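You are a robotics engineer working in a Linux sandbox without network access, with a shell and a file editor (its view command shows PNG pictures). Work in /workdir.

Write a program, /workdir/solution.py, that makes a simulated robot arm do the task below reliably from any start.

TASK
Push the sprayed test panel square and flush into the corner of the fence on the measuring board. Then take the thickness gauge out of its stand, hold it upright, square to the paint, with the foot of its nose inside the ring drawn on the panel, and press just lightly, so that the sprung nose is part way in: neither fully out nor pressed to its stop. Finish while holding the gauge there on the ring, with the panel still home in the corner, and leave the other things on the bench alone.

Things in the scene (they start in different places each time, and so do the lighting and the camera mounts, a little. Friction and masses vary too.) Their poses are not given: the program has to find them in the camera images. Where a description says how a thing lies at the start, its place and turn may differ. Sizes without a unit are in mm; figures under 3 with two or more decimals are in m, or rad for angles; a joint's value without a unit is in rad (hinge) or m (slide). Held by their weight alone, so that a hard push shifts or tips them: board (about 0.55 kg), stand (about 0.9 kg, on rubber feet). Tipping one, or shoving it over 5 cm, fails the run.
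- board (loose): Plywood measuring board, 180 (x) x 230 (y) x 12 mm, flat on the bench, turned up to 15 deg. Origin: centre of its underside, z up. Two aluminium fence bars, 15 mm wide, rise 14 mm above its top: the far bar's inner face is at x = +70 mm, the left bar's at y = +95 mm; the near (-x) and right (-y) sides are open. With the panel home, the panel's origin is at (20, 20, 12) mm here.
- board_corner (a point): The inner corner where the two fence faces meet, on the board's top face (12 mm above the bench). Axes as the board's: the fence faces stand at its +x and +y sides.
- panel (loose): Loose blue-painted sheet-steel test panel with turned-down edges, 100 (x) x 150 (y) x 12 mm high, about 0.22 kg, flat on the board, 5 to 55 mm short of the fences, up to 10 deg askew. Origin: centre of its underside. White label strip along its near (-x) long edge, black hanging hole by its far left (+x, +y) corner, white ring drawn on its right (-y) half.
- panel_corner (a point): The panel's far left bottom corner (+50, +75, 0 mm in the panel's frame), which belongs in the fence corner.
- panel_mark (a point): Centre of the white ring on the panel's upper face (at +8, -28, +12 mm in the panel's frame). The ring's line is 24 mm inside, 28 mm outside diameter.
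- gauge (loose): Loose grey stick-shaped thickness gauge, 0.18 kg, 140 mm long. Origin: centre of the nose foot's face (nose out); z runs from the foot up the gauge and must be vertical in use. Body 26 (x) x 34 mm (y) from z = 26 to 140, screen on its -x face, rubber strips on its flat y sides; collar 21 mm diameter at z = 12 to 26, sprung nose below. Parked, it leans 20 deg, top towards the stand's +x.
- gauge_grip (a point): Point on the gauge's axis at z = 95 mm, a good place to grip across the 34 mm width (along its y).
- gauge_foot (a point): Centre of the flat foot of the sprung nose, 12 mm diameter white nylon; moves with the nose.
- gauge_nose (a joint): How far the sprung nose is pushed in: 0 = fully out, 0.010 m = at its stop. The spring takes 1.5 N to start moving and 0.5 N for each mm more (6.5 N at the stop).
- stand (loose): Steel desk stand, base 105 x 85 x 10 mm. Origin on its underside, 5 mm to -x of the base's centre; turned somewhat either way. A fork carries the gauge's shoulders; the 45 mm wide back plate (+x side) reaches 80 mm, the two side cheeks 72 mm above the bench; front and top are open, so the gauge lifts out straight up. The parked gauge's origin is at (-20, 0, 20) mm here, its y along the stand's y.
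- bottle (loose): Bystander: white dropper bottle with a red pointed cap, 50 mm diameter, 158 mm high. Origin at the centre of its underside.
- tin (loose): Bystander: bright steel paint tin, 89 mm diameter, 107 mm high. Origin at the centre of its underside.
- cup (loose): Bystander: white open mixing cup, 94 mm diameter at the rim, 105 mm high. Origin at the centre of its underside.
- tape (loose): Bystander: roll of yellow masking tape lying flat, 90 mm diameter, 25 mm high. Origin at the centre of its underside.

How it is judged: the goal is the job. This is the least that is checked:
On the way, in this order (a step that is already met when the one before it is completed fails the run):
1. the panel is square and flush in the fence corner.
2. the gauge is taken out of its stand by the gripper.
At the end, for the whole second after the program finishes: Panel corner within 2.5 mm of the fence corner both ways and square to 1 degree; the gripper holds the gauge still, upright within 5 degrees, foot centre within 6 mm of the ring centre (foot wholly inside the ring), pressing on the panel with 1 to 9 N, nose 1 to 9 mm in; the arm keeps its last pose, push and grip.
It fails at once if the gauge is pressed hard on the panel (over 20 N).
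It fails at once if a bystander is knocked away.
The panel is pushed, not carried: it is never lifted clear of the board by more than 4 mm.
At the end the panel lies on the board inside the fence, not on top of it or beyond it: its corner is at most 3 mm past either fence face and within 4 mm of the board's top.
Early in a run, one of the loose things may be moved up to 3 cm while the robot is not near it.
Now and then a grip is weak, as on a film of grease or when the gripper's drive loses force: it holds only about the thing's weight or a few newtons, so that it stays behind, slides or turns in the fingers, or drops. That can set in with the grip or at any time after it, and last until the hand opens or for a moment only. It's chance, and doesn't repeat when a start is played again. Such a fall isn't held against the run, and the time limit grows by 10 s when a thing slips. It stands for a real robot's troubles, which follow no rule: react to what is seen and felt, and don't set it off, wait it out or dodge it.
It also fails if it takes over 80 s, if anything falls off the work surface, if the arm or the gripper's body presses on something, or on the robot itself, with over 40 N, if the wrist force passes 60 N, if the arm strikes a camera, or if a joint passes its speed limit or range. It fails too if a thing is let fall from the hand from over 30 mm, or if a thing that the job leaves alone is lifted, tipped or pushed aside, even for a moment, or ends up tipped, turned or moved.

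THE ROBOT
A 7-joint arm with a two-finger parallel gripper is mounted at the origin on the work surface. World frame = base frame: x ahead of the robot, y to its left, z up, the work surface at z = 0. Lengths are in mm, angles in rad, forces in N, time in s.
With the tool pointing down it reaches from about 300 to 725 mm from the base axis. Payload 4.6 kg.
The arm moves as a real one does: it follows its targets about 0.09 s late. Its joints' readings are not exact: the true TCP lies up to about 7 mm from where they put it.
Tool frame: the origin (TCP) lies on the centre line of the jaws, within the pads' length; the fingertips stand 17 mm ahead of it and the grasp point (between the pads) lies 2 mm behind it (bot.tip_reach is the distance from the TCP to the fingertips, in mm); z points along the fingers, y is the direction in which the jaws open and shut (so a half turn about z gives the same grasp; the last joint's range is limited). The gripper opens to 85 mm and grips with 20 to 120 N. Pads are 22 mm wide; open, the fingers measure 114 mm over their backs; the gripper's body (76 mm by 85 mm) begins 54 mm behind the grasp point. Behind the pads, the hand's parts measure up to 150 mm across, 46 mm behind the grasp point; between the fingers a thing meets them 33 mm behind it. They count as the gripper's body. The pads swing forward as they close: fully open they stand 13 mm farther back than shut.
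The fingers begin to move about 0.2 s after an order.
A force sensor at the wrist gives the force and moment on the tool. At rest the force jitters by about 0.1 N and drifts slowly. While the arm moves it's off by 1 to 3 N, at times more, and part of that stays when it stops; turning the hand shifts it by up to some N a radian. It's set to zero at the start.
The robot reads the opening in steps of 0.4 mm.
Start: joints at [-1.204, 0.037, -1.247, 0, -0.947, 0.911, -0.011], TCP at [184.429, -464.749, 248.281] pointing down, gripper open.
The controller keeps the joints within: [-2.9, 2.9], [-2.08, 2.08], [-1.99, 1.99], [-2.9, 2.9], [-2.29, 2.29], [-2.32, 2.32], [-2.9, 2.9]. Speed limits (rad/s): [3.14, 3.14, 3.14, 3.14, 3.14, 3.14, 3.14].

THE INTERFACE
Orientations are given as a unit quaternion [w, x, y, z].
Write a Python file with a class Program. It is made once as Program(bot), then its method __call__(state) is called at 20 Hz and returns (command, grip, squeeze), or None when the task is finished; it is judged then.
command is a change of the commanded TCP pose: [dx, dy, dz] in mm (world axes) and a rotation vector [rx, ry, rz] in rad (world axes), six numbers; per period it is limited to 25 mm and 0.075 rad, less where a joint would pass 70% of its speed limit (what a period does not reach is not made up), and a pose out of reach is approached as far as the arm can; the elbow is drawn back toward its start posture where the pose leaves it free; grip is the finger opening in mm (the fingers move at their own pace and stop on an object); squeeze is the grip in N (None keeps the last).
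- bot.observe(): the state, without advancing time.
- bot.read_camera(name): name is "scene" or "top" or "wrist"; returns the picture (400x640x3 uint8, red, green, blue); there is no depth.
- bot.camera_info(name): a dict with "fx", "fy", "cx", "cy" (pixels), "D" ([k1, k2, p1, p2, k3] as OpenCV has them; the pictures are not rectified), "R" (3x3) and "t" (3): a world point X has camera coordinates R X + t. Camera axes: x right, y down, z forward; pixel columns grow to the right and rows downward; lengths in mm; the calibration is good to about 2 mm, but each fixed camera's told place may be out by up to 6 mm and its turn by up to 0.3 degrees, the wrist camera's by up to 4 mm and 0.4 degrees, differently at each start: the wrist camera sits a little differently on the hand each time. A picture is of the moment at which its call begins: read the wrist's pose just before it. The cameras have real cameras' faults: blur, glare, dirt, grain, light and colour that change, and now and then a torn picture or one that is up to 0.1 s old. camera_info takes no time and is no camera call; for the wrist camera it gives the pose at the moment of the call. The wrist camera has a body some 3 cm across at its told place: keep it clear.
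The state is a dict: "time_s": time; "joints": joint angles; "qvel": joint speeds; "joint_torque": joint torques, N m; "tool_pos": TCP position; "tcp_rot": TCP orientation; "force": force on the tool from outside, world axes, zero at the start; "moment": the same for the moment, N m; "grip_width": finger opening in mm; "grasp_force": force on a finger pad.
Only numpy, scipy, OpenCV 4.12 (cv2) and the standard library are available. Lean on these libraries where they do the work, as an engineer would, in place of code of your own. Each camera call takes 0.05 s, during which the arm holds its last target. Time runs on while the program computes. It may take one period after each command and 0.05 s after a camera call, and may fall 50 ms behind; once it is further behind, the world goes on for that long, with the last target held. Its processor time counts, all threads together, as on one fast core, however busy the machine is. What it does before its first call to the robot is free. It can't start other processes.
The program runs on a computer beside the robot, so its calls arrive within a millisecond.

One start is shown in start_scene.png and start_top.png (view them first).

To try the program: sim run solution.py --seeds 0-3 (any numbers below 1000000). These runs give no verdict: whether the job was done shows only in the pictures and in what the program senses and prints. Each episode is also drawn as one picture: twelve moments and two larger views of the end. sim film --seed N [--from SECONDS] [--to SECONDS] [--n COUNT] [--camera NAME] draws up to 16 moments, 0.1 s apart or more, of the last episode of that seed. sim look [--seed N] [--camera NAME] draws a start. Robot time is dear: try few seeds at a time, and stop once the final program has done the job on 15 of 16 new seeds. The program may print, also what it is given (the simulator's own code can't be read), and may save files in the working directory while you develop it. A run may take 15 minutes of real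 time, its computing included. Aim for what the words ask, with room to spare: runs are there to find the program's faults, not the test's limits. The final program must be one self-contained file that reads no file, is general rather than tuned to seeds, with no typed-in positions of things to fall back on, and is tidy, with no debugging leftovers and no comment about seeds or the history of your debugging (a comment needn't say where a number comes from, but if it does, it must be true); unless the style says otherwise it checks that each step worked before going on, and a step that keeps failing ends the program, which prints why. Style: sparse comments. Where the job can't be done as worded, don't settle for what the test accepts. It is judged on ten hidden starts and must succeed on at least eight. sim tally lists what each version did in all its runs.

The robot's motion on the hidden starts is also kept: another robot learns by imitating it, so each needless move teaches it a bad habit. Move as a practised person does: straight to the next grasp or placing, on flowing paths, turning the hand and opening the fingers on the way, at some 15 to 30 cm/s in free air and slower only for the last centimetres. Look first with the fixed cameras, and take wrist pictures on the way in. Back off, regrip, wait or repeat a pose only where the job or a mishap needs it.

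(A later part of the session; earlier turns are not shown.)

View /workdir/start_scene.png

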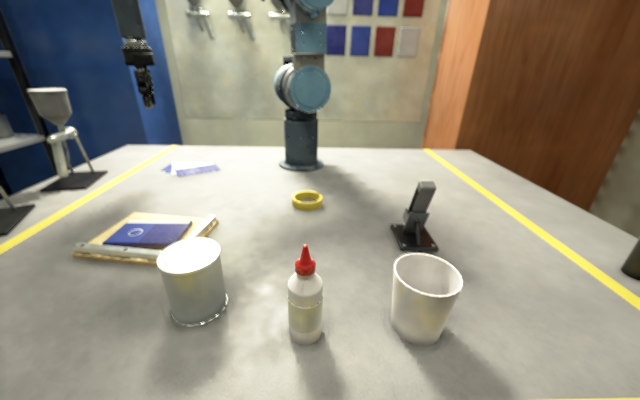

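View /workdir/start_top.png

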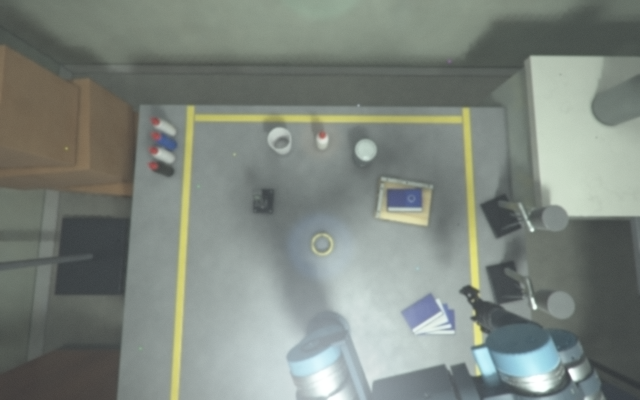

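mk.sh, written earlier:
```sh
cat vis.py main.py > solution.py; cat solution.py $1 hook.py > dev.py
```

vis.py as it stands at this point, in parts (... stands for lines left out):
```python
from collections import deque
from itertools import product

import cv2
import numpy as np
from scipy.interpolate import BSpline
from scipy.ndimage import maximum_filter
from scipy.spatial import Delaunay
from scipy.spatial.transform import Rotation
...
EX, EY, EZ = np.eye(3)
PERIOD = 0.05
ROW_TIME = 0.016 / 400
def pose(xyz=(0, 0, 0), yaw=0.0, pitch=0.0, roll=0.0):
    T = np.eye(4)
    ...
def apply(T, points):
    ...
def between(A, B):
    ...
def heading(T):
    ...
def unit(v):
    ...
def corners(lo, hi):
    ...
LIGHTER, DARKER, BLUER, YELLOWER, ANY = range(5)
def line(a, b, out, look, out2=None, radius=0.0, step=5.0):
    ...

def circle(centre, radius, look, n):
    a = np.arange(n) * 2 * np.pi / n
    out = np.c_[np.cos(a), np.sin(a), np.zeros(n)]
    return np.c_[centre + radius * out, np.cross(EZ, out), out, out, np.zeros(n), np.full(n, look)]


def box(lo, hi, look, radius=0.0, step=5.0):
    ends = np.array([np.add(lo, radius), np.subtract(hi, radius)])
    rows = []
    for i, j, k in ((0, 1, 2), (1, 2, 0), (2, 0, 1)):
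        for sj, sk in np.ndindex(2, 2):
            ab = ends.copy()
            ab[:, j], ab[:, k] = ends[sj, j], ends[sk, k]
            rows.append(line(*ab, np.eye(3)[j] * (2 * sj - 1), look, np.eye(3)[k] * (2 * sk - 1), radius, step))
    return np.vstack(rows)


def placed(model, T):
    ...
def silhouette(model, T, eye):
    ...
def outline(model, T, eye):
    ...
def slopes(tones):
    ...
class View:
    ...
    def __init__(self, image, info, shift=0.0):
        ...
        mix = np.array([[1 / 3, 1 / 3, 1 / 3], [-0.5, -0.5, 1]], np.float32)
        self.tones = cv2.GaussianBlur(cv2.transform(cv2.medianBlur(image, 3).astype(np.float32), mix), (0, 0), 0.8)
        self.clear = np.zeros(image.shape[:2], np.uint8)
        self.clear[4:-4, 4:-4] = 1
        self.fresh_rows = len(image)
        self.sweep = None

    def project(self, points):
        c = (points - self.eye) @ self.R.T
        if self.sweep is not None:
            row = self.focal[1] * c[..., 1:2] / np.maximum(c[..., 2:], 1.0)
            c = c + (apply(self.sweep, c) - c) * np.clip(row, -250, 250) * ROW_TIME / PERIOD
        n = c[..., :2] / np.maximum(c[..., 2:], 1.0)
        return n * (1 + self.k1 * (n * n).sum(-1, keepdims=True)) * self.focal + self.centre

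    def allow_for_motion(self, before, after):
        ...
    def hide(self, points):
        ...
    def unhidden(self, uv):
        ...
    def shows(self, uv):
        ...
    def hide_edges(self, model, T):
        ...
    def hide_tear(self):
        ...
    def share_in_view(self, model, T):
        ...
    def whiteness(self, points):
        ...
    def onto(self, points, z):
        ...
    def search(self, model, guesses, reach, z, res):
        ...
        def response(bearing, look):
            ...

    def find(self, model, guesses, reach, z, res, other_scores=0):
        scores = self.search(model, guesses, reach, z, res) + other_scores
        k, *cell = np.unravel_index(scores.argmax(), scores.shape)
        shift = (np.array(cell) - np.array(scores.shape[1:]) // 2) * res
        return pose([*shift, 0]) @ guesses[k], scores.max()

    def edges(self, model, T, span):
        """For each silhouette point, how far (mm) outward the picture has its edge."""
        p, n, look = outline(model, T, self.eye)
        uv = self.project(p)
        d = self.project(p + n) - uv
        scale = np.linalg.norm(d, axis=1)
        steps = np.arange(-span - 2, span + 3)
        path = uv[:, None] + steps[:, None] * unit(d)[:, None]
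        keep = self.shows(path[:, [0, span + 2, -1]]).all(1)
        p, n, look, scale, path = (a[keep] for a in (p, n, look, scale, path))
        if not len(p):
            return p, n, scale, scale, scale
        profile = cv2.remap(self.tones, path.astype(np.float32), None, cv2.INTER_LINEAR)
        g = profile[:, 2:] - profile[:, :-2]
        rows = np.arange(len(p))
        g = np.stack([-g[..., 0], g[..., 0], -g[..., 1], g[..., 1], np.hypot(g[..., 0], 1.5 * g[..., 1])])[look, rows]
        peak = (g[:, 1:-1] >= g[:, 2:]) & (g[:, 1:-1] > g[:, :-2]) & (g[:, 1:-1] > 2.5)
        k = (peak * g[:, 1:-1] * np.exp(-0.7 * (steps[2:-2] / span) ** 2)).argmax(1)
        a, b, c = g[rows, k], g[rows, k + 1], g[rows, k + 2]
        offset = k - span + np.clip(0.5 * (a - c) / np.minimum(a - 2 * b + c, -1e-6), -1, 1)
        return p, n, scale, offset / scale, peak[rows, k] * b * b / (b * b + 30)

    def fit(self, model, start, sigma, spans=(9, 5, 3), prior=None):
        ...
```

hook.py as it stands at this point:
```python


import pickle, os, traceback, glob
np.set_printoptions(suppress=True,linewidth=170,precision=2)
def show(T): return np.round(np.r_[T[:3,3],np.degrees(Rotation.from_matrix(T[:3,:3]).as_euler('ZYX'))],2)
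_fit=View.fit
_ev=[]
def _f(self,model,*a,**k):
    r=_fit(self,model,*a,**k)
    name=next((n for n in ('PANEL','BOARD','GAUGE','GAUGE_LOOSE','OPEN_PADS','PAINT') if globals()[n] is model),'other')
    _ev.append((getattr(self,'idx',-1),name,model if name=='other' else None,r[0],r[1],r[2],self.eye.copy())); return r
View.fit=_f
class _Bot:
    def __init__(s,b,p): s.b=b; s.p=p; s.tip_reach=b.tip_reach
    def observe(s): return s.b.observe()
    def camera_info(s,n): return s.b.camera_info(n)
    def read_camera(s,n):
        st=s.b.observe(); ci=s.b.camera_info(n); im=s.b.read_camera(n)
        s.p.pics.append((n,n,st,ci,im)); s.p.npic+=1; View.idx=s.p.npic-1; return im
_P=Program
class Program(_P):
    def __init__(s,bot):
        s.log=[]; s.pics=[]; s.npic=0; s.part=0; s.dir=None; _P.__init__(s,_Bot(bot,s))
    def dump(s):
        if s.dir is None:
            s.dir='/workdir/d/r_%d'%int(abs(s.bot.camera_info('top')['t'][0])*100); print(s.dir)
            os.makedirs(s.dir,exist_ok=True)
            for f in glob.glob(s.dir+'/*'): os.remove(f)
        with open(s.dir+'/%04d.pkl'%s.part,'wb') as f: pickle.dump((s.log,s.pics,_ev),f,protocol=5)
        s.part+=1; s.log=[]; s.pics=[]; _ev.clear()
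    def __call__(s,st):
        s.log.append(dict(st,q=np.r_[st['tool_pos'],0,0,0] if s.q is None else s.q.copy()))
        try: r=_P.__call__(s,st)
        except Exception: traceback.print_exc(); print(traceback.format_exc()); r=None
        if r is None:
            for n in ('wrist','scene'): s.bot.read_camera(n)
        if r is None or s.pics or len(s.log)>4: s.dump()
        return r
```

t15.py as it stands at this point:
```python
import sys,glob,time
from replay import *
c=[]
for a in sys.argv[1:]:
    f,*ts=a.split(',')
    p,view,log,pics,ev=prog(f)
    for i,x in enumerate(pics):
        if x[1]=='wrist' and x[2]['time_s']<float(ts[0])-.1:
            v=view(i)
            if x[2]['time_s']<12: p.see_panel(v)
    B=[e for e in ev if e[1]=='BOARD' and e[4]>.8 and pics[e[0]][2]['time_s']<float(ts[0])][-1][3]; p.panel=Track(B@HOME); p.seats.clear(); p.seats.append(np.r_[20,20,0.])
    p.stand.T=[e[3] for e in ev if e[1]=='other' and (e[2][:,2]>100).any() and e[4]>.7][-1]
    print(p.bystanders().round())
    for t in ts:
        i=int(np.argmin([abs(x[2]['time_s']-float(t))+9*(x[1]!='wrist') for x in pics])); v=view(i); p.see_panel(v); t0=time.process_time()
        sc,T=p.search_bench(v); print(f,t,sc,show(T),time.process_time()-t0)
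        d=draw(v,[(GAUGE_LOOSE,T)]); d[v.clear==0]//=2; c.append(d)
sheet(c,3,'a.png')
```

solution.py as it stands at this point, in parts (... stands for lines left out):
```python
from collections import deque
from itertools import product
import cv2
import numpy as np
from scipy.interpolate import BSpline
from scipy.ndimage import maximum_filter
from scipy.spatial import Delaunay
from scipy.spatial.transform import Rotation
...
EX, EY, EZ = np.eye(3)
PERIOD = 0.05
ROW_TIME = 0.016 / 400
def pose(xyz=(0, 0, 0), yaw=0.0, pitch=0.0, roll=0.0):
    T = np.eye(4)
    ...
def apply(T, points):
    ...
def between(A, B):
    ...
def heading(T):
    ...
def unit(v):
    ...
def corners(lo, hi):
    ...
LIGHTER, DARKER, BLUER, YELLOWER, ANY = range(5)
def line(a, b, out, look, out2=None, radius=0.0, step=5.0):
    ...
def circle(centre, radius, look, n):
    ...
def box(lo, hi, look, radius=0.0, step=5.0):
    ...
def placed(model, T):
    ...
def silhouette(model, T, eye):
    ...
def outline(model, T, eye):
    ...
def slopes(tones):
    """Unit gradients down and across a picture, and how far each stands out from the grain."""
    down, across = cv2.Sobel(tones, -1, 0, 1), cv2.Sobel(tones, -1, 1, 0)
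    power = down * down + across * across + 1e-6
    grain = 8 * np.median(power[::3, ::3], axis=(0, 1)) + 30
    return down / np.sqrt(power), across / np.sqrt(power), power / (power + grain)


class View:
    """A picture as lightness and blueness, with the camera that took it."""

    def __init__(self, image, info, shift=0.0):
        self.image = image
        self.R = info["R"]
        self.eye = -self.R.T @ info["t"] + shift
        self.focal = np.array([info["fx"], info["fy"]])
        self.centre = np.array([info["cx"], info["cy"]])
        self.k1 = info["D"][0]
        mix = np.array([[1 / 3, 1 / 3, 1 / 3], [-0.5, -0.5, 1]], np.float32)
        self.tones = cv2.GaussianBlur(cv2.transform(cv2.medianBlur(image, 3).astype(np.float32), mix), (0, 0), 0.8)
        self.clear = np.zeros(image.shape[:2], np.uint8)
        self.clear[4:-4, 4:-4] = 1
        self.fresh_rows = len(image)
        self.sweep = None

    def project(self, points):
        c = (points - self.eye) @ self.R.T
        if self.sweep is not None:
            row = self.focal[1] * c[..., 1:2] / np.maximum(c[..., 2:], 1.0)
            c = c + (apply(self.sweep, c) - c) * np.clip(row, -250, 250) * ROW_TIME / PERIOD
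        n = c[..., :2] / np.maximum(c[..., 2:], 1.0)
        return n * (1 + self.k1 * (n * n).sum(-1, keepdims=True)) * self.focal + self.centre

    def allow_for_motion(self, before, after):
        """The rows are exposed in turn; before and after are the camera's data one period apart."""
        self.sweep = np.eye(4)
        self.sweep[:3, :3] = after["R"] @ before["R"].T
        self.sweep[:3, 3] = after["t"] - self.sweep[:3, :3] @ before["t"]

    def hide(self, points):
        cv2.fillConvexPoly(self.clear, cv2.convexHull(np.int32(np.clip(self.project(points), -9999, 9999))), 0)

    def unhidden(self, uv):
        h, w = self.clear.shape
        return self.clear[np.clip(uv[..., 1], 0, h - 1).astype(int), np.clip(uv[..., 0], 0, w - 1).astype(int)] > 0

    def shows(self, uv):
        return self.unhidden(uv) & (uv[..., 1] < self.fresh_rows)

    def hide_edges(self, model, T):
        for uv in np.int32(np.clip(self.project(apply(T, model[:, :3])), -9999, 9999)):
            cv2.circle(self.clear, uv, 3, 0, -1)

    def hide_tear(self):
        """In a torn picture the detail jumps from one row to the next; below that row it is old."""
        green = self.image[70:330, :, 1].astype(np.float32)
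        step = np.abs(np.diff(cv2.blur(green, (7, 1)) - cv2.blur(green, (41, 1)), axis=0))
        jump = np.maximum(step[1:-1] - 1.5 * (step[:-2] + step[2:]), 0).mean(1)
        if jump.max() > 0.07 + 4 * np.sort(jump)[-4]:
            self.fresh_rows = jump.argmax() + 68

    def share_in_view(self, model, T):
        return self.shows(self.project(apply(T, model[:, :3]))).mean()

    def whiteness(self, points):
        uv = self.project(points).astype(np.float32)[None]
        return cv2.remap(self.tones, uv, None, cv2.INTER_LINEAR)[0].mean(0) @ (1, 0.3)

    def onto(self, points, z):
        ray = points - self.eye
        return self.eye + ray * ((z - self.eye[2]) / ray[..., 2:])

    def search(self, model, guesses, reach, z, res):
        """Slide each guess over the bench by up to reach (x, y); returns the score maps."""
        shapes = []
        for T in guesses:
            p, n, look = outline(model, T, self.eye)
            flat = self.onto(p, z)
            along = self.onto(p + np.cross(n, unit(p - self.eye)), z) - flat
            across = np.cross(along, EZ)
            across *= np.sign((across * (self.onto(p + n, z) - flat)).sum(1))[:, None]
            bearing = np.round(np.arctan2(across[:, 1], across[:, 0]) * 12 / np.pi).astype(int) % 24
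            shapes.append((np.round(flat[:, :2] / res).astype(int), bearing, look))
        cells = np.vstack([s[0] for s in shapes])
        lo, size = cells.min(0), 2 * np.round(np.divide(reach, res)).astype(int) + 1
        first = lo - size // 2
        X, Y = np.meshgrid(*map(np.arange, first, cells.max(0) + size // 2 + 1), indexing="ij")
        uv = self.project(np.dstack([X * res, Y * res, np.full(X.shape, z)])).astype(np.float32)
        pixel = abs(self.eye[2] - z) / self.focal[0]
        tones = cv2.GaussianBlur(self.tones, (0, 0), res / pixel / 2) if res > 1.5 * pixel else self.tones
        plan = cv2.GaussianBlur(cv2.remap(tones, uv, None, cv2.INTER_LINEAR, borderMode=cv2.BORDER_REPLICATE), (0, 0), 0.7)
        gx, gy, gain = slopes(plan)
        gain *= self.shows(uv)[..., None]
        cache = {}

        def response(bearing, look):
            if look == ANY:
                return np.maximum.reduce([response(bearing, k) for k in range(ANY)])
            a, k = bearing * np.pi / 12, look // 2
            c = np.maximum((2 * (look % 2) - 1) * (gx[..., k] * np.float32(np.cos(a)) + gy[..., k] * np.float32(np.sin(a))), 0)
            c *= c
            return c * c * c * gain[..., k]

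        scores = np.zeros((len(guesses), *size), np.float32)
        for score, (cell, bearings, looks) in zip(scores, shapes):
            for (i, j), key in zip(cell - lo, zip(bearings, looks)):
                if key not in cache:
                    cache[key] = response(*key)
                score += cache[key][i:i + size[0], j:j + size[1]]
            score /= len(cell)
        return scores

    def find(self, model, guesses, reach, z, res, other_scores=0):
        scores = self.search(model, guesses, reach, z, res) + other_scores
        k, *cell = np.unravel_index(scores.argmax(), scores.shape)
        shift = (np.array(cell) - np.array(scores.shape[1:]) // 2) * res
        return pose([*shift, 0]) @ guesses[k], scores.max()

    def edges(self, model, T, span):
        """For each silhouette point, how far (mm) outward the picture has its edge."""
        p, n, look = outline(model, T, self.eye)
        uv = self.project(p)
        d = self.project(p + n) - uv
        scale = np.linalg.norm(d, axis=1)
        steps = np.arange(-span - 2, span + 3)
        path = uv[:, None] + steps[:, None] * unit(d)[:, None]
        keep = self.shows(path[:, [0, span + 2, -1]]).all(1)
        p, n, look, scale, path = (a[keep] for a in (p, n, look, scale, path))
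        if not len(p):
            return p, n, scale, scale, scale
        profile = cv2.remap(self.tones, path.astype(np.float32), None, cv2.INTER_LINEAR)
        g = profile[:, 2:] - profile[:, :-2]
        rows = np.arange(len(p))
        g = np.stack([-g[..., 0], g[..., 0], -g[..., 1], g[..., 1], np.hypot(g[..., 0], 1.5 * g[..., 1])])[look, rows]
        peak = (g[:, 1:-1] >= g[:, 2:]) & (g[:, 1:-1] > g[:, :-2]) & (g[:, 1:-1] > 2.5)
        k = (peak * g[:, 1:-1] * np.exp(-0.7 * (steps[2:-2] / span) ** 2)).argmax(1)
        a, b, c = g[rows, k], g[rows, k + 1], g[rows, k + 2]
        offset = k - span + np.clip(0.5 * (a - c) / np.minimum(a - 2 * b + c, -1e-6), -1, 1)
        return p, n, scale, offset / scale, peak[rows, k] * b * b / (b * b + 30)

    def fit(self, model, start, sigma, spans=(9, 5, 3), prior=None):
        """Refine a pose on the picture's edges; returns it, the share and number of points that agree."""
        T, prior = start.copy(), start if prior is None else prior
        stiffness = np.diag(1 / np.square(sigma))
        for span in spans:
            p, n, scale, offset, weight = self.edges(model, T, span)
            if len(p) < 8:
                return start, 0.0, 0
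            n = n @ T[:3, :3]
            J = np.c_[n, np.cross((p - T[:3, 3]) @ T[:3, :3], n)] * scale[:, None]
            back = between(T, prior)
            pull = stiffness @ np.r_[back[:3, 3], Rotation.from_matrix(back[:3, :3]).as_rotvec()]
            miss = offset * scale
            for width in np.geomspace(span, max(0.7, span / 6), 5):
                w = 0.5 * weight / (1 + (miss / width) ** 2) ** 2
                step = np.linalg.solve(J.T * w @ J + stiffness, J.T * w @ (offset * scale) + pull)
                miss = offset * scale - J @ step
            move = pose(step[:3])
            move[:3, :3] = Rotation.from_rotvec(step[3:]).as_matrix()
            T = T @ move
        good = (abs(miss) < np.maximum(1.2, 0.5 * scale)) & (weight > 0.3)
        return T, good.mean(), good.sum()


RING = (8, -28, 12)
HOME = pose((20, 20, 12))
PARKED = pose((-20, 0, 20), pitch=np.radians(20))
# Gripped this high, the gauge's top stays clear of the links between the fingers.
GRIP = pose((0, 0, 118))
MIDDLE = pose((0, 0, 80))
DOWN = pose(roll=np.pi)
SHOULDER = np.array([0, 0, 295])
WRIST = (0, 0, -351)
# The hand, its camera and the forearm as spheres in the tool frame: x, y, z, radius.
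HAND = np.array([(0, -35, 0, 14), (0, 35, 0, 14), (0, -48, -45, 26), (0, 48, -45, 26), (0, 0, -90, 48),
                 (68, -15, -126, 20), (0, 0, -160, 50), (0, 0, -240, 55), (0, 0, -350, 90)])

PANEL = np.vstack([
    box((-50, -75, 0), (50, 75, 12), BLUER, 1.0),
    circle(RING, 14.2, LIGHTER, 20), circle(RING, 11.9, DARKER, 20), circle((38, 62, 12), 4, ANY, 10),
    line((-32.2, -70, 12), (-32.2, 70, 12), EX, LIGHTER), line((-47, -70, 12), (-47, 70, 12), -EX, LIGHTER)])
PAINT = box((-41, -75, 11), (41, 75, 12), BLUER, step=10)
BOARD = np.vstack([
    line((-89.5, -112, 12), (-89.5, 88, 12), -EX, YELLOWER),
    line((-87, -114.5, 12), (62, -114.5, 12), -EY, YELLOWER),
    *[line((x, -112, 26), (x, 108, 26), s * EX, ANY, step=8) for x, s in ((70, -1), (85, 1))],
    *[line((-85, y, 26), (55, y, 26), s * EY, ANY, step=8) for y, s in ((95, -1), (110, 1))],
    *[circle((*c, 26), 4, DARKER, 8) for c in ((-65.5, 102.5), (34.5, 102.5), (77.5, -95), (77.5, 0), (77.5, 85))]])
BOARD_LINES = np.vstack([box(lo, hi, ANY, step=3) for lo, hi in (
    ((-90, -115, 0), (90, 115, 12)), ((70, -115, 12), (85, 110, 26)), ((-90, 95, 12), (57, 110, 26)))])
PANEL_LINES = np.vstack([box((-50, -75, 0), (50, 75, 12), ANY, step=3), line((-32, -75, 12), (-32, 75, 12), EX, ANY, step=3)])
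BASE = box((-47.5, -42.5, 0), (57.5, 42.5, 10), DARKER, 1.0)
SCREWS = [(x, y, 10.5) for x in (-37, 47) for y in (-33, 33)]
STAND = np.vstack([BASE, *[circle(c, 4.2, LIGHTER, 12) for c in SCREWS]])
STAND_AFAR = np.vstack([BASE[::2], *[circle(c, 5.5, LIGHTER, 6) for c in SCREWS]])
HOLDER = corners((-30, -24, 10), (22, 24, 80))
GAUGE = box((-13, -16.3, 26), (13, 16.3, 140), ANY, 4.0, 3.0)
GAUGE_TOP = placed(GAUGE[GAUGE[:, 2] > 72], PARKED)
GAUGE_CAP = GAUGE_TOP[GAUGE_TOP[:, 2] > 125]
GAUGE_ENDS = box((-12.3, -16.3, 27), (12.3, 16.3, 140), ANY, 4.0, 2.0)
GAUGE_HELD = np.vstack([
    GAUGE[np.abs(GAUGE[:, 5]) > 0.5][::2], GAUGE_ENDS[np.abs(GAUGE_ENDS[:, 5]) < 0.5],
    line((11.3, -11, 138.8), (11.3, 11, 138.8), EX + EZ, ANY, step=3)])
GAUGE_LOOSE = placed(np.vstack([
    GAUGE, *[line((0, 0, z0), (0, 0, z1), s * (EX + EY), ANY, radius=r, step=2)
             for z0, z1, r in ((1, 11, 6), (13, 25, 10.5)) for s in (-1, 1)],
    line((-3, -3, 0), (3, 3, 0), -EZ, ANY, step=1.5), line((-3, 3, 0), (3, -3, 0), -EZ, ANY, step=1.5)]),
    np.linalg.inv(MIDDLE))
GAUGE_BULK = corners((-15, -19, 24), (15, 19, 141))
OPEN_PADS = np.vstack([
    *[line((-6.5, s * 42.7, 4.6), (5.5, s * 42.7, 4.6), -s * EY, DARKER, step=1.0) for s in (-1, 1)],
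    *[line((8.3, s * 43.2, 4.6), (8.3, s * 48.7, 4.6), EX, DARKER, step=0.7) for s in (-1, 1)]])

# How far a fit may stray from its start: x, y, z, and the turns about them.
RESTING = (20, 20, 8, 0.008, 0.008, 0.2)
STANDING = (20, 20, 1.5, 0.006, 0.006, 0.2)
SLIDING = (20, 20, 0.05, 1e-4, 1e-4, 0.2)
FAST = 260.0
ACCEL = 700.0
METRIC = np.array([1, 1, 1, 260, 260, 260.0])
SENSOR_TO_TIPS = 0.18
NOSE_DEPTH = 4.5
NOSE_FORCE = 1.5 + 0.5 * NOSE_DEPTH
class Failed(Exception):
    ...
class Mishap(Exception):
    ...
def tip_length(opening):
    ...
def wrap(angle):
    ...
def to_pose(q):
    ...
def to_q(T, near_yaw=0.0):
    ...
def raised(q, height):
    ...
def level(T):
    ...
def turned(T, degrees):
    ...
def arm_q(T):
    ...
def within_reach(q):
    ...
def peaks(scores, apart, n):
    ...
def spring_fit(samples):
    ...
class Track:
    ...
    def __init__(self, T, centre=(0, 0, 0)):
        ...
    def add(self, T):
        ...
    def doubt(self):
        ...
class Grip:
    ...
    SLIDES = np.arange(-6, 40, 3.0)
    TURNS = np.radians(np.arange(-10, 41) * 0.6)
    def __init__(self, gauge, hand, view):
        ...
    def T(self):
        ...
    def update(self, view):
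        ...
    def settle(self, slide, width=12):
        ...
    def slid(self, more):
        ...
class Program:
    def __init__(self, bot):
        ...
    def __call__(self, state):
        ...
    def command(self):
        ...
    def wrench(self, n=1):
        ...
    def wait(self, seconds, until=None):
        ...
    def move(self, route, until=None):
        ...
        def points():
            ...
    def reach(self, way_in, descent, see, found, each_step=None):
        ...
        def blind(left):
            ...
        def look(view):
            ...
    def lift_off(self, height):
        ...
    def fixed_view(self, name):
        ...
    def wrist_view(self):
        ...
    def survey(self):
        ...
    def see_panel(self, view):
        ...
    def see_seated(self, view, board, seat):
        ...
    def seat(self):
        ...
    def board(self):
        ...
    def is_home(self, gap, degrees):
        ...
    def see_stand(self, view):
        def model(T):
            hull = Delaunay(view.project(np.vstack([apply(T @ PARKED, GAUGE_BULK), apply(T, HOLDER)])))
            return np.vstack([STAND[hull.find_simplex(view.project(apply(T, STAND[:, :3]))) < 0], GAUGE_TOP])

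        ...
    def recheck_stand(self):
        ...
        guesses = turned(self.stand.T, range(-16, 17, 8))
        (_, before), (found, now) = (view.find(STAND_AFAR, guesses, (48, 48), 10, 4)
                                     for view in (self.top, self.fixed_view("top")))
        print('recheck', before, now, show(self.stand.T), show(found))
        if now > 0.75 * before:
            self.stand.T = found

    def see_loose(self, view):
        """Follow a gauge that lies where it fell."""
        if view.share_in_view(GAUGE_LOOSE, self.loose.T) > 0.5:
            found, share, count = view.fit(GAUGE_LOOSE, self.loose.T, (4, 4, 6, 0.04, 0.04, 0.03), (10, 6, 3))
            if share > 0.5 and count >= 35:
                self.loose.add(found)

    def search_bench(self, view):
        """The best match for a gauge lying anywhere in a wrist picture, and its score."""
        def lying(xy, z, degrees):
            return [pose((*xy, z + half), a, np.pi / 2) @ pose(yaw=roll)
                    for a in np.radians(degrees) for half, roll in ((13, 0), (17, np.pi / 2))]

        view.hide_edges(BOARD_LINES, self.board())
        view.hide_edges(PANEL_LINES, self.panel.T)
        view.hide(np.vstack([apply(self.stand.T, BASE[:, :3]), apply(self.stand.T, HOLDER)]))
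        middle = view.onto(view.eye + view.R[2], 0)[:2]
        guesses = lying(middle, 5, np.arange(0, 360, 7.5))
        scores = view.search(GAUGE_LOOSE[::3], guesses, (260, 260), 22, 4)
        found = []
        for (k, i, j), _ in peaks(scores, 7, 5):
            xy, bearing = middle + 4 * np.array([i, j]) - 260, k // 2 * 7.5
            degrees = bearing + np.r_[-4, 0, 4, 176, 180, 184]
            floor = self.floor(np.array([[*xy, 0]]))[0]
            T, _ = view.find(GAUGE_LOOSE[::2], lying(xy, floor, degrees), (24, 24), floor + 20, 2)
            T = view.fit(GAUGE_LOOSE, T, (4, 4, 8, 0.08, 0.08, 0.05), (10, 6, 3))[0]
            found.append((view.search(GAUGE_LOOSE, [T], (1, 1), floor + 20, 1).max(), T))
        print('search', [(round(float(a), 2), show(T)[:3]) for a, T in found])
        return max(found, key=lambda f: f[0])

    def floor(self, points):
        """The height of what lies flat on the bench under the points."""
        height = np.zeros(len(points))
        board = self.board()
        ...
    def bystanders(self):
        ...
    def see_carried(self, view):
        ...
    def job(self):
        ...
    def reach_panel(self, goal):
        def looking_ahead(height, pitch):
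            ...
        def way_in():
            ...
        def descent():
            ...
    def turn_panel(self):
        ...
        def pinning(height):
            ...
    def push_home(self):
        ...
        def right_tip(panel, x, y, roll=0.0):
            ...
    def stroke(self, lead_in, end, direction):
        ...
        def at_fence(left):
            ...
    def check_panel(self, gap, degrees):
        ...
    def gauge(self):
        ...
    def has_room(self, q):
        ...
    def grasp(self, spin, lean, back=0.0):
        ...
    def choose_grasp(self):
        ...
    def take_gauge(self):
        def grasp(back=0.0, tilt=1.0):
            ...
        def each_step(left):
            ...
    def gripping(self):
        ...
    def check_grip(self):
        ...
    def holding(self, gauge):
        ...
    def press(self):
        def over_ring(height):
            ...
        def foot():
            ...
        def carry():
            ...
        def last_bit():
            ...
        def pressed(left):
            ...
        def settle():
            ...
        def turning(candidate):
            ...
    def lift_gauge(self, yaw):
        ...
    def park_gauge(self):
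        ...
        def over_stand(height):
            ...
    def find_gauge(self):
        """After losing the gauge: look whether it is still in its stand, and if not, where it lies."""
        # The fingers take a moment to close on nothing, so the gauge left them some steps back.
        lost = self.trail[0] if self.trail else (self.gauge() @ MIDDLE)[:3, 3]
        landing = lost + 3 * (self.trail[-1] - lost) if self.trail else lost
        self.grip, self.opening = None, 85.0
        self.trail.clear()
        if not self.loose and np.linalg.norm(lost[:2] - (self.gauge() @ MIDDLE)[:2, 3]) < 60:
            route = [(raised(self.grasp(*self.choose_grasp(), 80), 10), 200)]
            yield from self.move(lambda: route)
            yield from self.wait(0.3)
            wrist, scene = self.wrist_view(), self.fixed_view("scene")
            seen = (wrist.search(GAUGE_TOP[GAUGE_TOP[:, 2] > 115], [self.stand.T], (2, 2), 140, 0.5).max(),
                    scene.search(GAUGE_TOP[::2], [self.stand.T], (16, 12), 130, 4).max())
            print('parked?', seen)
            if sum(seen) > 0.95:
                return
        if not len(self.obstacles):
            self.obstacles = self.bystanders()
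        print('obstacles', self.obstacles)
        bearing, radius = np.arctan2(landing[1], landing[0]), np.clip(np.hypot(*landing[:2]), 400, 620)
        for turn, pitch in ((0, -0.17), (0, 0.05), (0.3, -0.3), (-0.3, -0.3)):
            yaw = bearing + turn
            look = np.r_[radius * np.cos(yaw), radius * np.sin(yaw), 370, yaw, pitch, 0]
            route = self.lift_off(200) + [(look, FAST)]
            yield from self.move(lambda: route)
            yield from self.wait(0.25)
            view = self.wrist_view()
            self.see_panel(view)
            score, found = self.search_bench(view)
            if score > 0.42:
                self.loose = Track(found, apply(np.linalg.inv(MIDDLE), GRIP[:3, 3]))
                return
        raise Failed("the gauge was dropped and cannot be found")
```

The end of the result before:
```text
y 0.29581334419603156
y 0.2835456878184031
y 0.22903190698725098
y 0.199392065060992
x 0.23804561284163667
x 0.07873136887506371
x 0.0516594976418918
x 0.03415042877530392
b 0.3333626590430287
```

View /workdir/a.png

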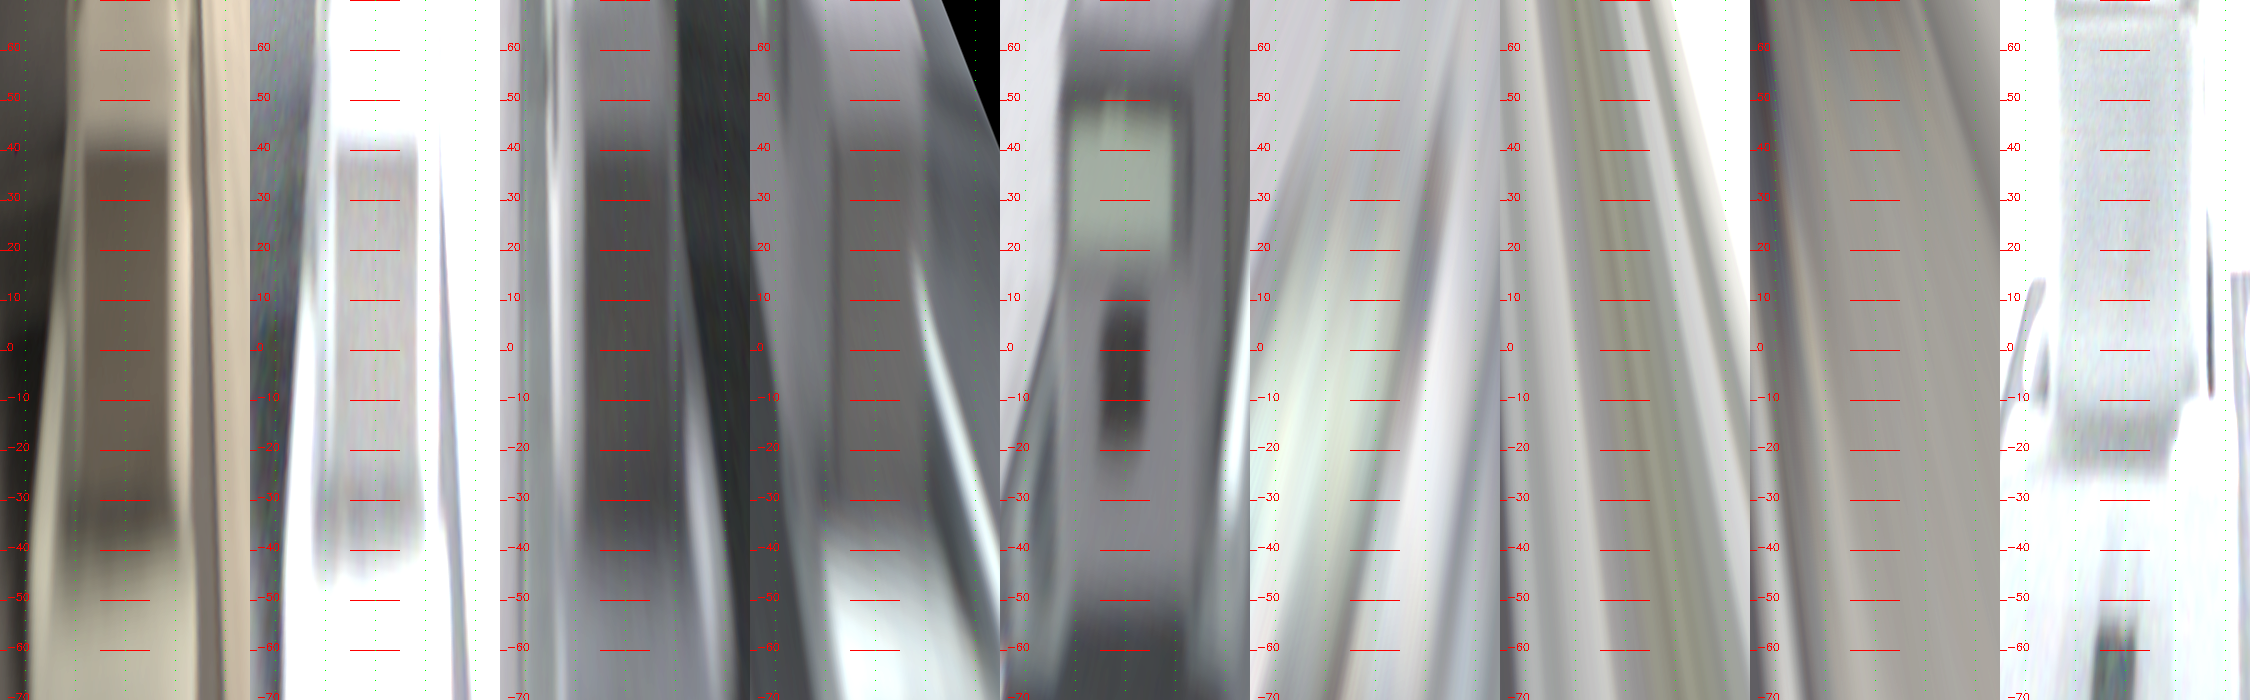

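```bash
cd /workdir && python - <<'EOF'
s=open('vis.py').read()
def rep(a,b,n=1):
    global s
    assert s.count(a)==n,(a,s.count(a))
    s=s.replace(a,b)
rep('''def box(lo''','''def patch(centre, across, along, look, step=3.0):
    """A rectangle on a face, from its centre and its two half sides."""
    return np.vstack([line(centre + a - b, centre + a + b, unit(a), look, step=step)
                      for a, b in ((across, along), (-across, along), (along, across), (-along, across))])


def box(lo''')
open('vis.py','w').write(s)
s=open('main.py').read()
i,j=s.index("GAUGE_LOOSE = "),s.index("GAUGE_BULK")
s=s[:i]+'''GAUGE_WHOLE = np.vstack([
    box((-13, -17, 26), (13, 17, 140), ANY, 4.0, 4.0),
    *[line((0, 0, z0), (0, 0, z1), s * (EX + EY), ANY, radius=r, step=2)
      for z0, z1, r in ((1, 11, 6), (13, 25, 10.5)) for s in (-1, 1)],
    line((-3, -3, 0), (3, 3, 0), -EZ, ANY, step=1.5), line((-3, 3, 0), (3, -3, 0), -EZ, ANY, step=1.5)])
# A gauge lying with its screen, a rubber strip or its back upward: its edges about its middle, and its pose.
LYING = [(placed(np.vstack([GAUGE_WHOLE, *marks]), np.linalg.inv(MIDDLE)), pose((0, 0, half), 0, np.pi / 2) @ pose(yaw=roll))
         for roll, half, marks in (
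             (0, 13, [patch((-13, 0, 113), 10.5 * EY, 15 * EZ, LIGHTER), patch((-13, 0, 74), 4.5 * EY, 14 * EZ, DARKER)]),
             (np.pi / 2, 17, [patch((0, 17, 87), 8.5 * EX, 34 * EZ, DARKER, 2.0)]),
             (np.pi, 13, []))]
'''+s[j:]
i,j=s.index("    def see_loose"),s.index("    def floor")
s=s[:i]+'''    def see_loose(self, view):
        """Follow a gauge that lies where it fell."""
        if view.share_in_view(self.loose_model, self.loose.T) > 0.5:
            found, share, count = view.fit(self.loose_model, self.loose.T, (4, 4, 3, 0.03, 0.03, 0.03), (8, 5, 3))
            if share > 0.55 and count >= 35:
                self.loose.add(found)

    def search_bench(self, view):
        """The best match for a gauge lying anywhere in a wrist picture, as score, pose and model."""
        def lying(xy, z, degrees):
            return [T @ rest for T in turned(pose((*xy, z)), degrees)]

        view.hide_edges(BOARD_LINES, self.board())
        view.hide_edges(PANEL_LINES, self.panel.T)
        view.hide(np.vstack([apply(self.stand.T, BASE[:, :3]), apply(self.stand.T, HOLDER)]))
        middle, found = view.onto(view.eye + view.R[2], 0)[:2], []
        for model, rest in LYING:
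            scores = view.search(model[::3], lying(middle, 5, range(0, 360, 6)), (255, 255), 30, 3)
            for (k, i, j), _ in peaks(scores, 9, 3):
                xy = middle + 3 * np.array([i, j]) - 255
                floor = self.floor(np.array([[*xy, 0]]))[0] + self.bench
                for flip in (0, 180):
                    T, _ = view.find(model[::2], lying(xy, floor, 6 * k + flip + np.r_[-3, 0, 3]), (20, 20), floor + 26, 2)
                    T = view.fit(model, T, (4, 4, 6, 0.08, 0.08, 0.08), (8, 5, 3))[0]
                    found.append((view.match(model, T), T, model))
        print('search', [(round(float(a), 2), len(m), show(T)[:3].round()) for a, T, m in sorted(found, key=lambda f: -f[0])[:5]])
        return max(found, key=lambda f: f[0])

'''+s[j:]
rep('''            score, found = self.search_bench(view)
''','''            score, found, self.loose_model = self.search_bench(view)
''')
open('main.py','w').write(s)
s=open('vis.py').read()
rep('''    def edges(self''','''    def match(self, model, T):
        """How well the picture's edges run along the model's, from 0 to 1."""
        p, n, look = outline(model, T, self.eye)
        uv = self.project(p)
        n = unit(self.project(p + n) - uv)
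        u, v = np.clip(np.round(uv).astype(int), 0, np.array(self.clear.shape[::-1]) - 1).T
        down, across, gain = (a[v, u] for a in self.slopes)
        c = (across * n[:, :1] + down * n[:, 1:]) ** 5 * gain
        return (np.c_[-c[:, 0], c[:, 0], -c[:, 1], c[:, 1], abs(c).max(1)][np.arange(len(c)), look] * self.shows(uv)).mean()

    def edges(self''')
rep('''    def project(self''','''    @cached_property
    def slopes(self):
        return slopes(self.tones)

    def project(self''')
rep("from itertools","from functools import cached_property\nfrom itertools")
open('vis.py','w').write(s)
s=open('hook.py').read()
s=s.replace("'GAUGE_LOOSE',","")
open('hook.py','w').write(s)
s=open('t15.py').read()
s=s.replace("sc,T=p.search","sc,T,m=p.search").replace("(GAUGE_LOOSE,T)","(m,T)").replace("    print(p.bystanders().round())","    p.bench=1.")
open('t15.py','w').write(s)
EOF
sh mk.sh x_drop.py;python t15.py 3983,15.06,23.08 4922,15.32,16.69,18.48
```

View /workdir/a.png

```text
search [(0.72, 262, array([ 415., -263.,   16.])), (0.52, 262, array([ 405., -262.,   19.])), (0.45, 178, array([ 414., -258.,   13.])), (0.43, 178, array([ 444., -267.,   14.])), (0.39, 178, array([ 616., -291.,   40.]))]
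3983 15.06 0.721728318582257 [ 415.47 -263.06   16.08  -90.45   -1.31   96.6 ] 0.7143091159999999
search [(0.46, 178, array([ 454., -335.,   27.])), (0.41, 178, array([ 454., -334.,   27.])), (0.3, 262, array([ 617., -298.,   17.])), (0.28, 178, array([ 617., -285.,   40.])), (0.27, 262, array([ 620., -282.,   18.]))]
3983 23.08 0.4609903770431532 [ 454.04 -334.72   26.71   49.62  -89.59   27.41] 0.687143056
search [(0.53, 178, array([576.,  84.,  14.])), (0.39, 262, array([581.,  38.,  19.])), (0.39, 262, array([581.,  38.,  19.])), (0.39, 262, array([585.,  65.,  19.])), (0.37, 178, array([560.,   2.,  14.]))]
4922 15.32 0.5261249864395671 [575.64  83.8   13.91 -93.11 -89.41   1.46] 0.665553332
search [(0.27, 178, array([410., -23.,  14.])), (0.27, 178, array([369.,  86.,  14.])), (0.26, 262, array([437.,  14.,  19.])), (0.26, 262, array([432.,  -2.,  19.])), (0.24, 236, array([384.,  43.,  13.]))]
4922 16.69 0.2678451461025995 [409.73 -23.44  14.12 -37.69 -88.58 112.52] 0.7030817009999994
search [(0.28, 262, array([595.,  70.,  17.])), (0.28, 262, array([595.,  80.,  17.])), (0.25, 178, array([572.,  39.,  14.])), (0.23, 178, array([615.,  30.,  14.])), (0.22, 178, array([576.,  61.,  16.]))]
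4922 18.48 0.2804036762883909 [594.92  70.5   16.93 176.78  -2.19  89.29] 0.6521979570000003
```

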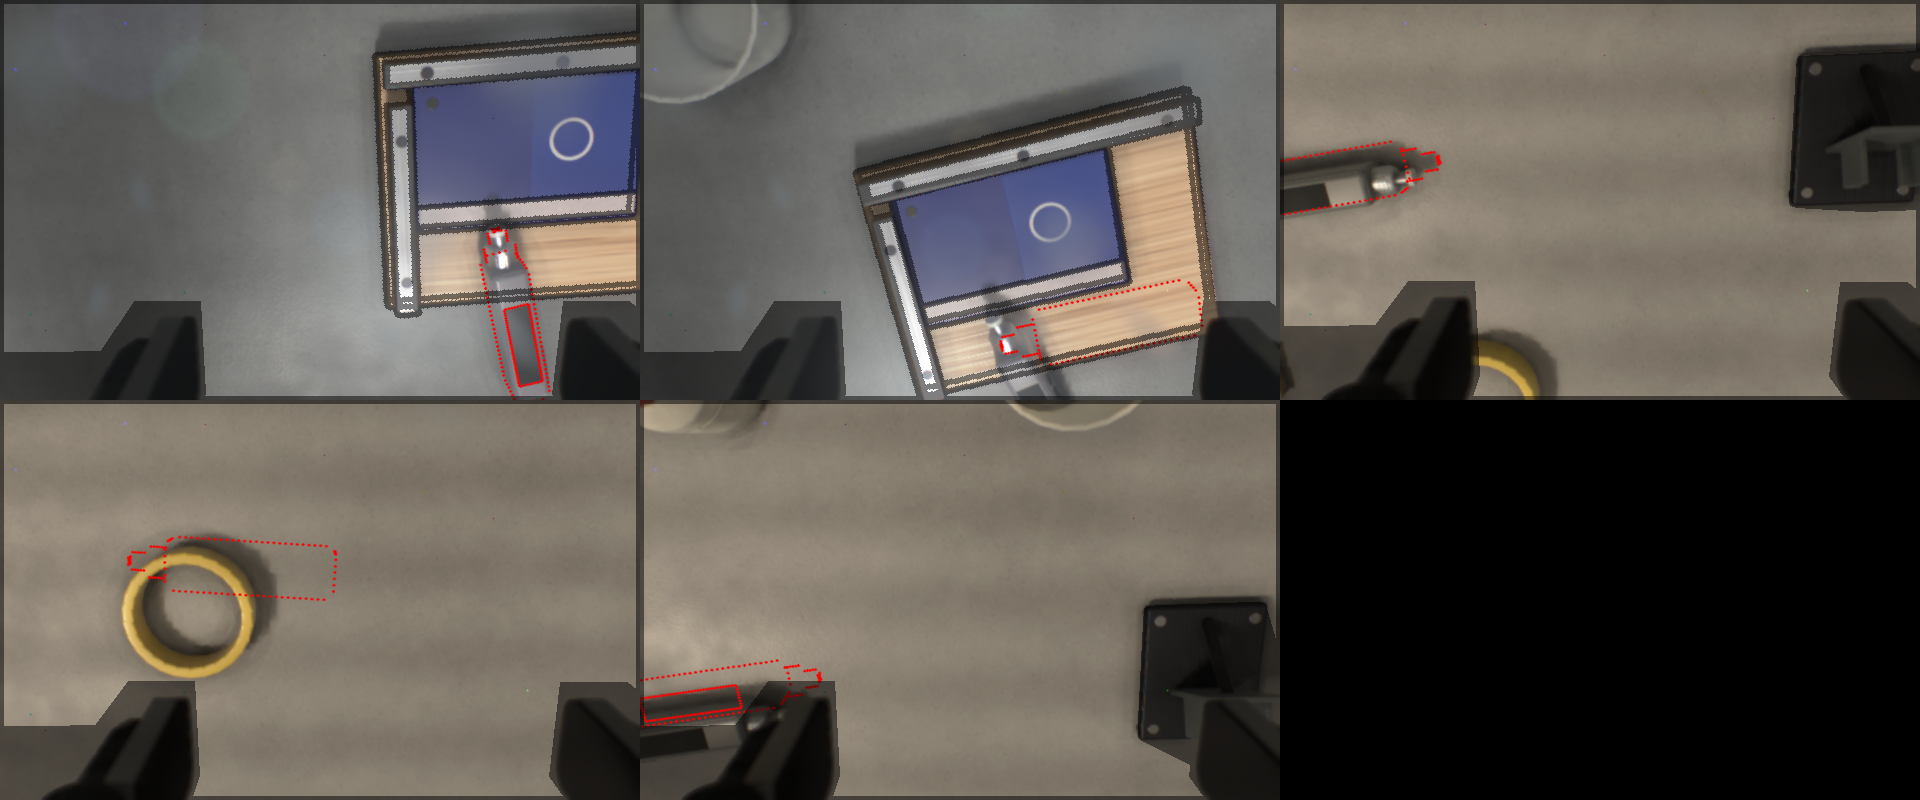

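```bash
cd /workdir && python - <<'EOF'
s=open('main.py').read()
def rep(a,b,n=1):
    global s
    assert s.count(a)==n,(a,s.count(a))
    s=s.replace(a,b)
i=s.index("        bearing, radius = np.arctan2(landing[1]")
s=s[:i]+'''        spots = deque(landing[:2] + np.array([(0, 0), (-150, 0), (100, 170), (100, -170)]))
        while spots:
            spot = spots.popleft()
            bearing, far = np.arctan2(spot[1], spot[0]), np.linalg.norm(spot)
            radius = np.clip(far, 400, 620)
            look = np.r_[radius / far * spot, 350, bearing, (radius - far) / 500 - 0.15, 0]
            route = self.lift_off(200) + [(look, FAST)]
            yield from self.move(lambda: route)
            yield from self.wait(0.2)
            view = self.wrist_view()
            self.see_panel(view)
            score, found, self.loose_model = self.search_bench(view)
            if score > 0.5 and view.share_in_view(self.loose_model, found) > 0.7:
                self.loose = Track(found, apply(np.linalg.inv(MIDDLE), GRIP[:3, 3]))
                return
            if score > 0.35 and len(spots) == 3 and np.linalg.norm(found[:2, 3] - spot) > 60:
                spots[0] = found[:2, 3]
        raise Failed("the gauge was dropped and cannot be found")
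'''
rep('''                    found.append((view.match(model, T), T, model))
''','''                    # A bare outline is more easily matched by chance than one with marks.
                    found.append((view.match(model, T) - 0.07 * (len(model) == len(GAUGE_WHOLE)), T, model))
''')
open('main.py','w').write(s)
EOF
echo '{"default":[1.3,0.2,38],"3242":[1.1,0.2,38],"4922":[1.5,0.2,38],"3983":[2.4,0.2,38]}' > x.json; sh mk.sh x_drop.py; sim run dev.py --seeds 0,17,18 | grep -v "felt\|recheck\|  \[ *[0-9]"
```

```text
seed 0: ran (15.32 s, 1.22 s of it while the program computed)
  peaks (forces smoothed over 0.04 s; joint_speed as a share of its limit): {'wrist_N': 3.57, 'joint_speed': 0.35}
  printed:
    /workdir/d/r_3242
    seat [ 1.51 -1.56 12.    6.95  0.    0.  ] panel [552.68 158.71  14.24  -6.68  -0.09   0.52] pads [-2.34  1.81 -0.66] 7
    lean 0.0 0.0 seats [20.45 20.2   0.   20.32 20.18  0.   20.48 20.63  0.  ]
    emulated loss at 11.6667 [539.17 -84.68 237.27]
    At 12.0 s the gauge is not in the fingers.
    obstacles [[ 533.11 -142.85   32.     80.  ]
    search [(0.58, 236, array([664., -26.,  17.])), (0.44, 262, array([620.,  65.,  31.])), (0.44, 262, array([629., 103.,  31.])), (0.44, 262, array([621.,  67.,  31.])), (0.43, 236, array([647., -21.,  14.]))]
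    Giving up: the gauge is where the hand cannot take it
seed 17: ran (25.45 s, 0.85 s of it while the program computed)
  peaks (forces smoothed over 0.04 s; joint_speed as a share of its limit): {'wrist_N': 4.48, 'joint_speed': 0.38}
  printed:
    /workdir/d/r_4922
    seat [-19.25 -17.3   12.    -7.93   0.     0.  ] panel [486.6  263.9   14.22 -12.03  -0.3    0.65] pads [ 2.61 -0.02 -2.27] 7
    lean 0.0 0.0 seats [19.93 20.04 -0.   20.05 20.45  0.01 19.98 20.89  0.  ]
    emulated loss at 13.7833 [ 527.71 -134.46  237.49]
    At 14.1 s the gauge is not in the fingers.
    obstacles [[ 528.66 -280.39   32.     80.  ]
    search [(0.78, 262, array([579., 100.,  18.])), (0.62, 262, array([584., 114.,  17.])), (0.57, 262, array([593., 202.,  20.])), (0.55, 178, array([583.,  86.,  13.])), (0.53, 178, array([584.,  86.,  11.]))]
    lean 46.0 270.0 seats [19.93 20.04 -0.   20.05 20.45  0.01 19.98 20.89  0.  ]
    seats [19.91 21.51  0.   19.67 20.47  0.   19.8  20.43  0.  ] grip (2, np.int64(12)) (2, 10) False
    press 2.5 3.5037296443409325 [ 1.92  0.62 -2.23] 0.049823724397728766
seed 18: ran (21.94 s, 1.59 s of it while the program computed)
  peaks (forces smoothed over 0.04 s; joint_speed as a share of its limit): {'wrist_N': 4.09, 'joint_speed': 0.37}
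  printed:
    /workdir/d/r_3983
    seat [-16.76 -15.63  12.     8.09   0.     0.  ] panel [ 493.52 -324.03   14.37   -4.19   -0.4     0.1 ] pads [-2.19  1.14 -2.28] 7
    lean 4.0 0.0 seats [19.93 19.92 -0.01 19.86 19.99 -0.01 19.83 19.78 -0.01]
    emulated loss at 13.55 [ 543.33 -150.12  233.88]
    At 13.8 s the gauge is not in the fingers.
    obstacles [[ 555.3   256.23   32.     80.  ]
    search [(0.35, 178, array([ 611., -307.,   15.])), (0.35, 178, array([ 595., -379.,   15.])), (0.33, 262, array([ 604., -367.,   32.])), (0.33, 262, array([ 620., -299.,   20.])), (0.33, 178, array([ 607., -326.,   15.]))]
    search [(0.35, 178, array([ 611., -307.,   16.])), (0.33, 262, array([ 618., -301.,   32.])), (0.3, 178, array([ 609., -319.,   15.])), (0.29, 178, array([ 600., -360.,   16.])), (0.29, 236, array([ 486., -266.,   39.]))]
    search [(0.37, 262, array([ 621., -287.,   31.])), (0.36, 262, array([ 623., -273.,   19.])), (0.3, 262, array([ 623., -290.,   20.])), (0.3, 178, array([ 541., -202.,   43.])), (0.29, 178, array([ 619., -272.,   16.]))]
    search [(0.33, 178, array([ 558., -627.,   16.])), (0.33, 262, array([ 602., -362.,   32.])), (0.32, 262, array([ 615., -311.,   19.])), (0.32, 178, array([ 551., -627.,   16.])), (0.31, 178, array([ 600., -612.,   15.]))]
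    Giving up: the gauge was dropped and cannot be found
seed 0 drawn, picture: /workdir/pics/film_62_0.png
seed 17 drawn, picture: /workdir/pics/film_62_17.png
seed 18 drawn, picture: /workdir/pics/film_62_18.png
3 run
```

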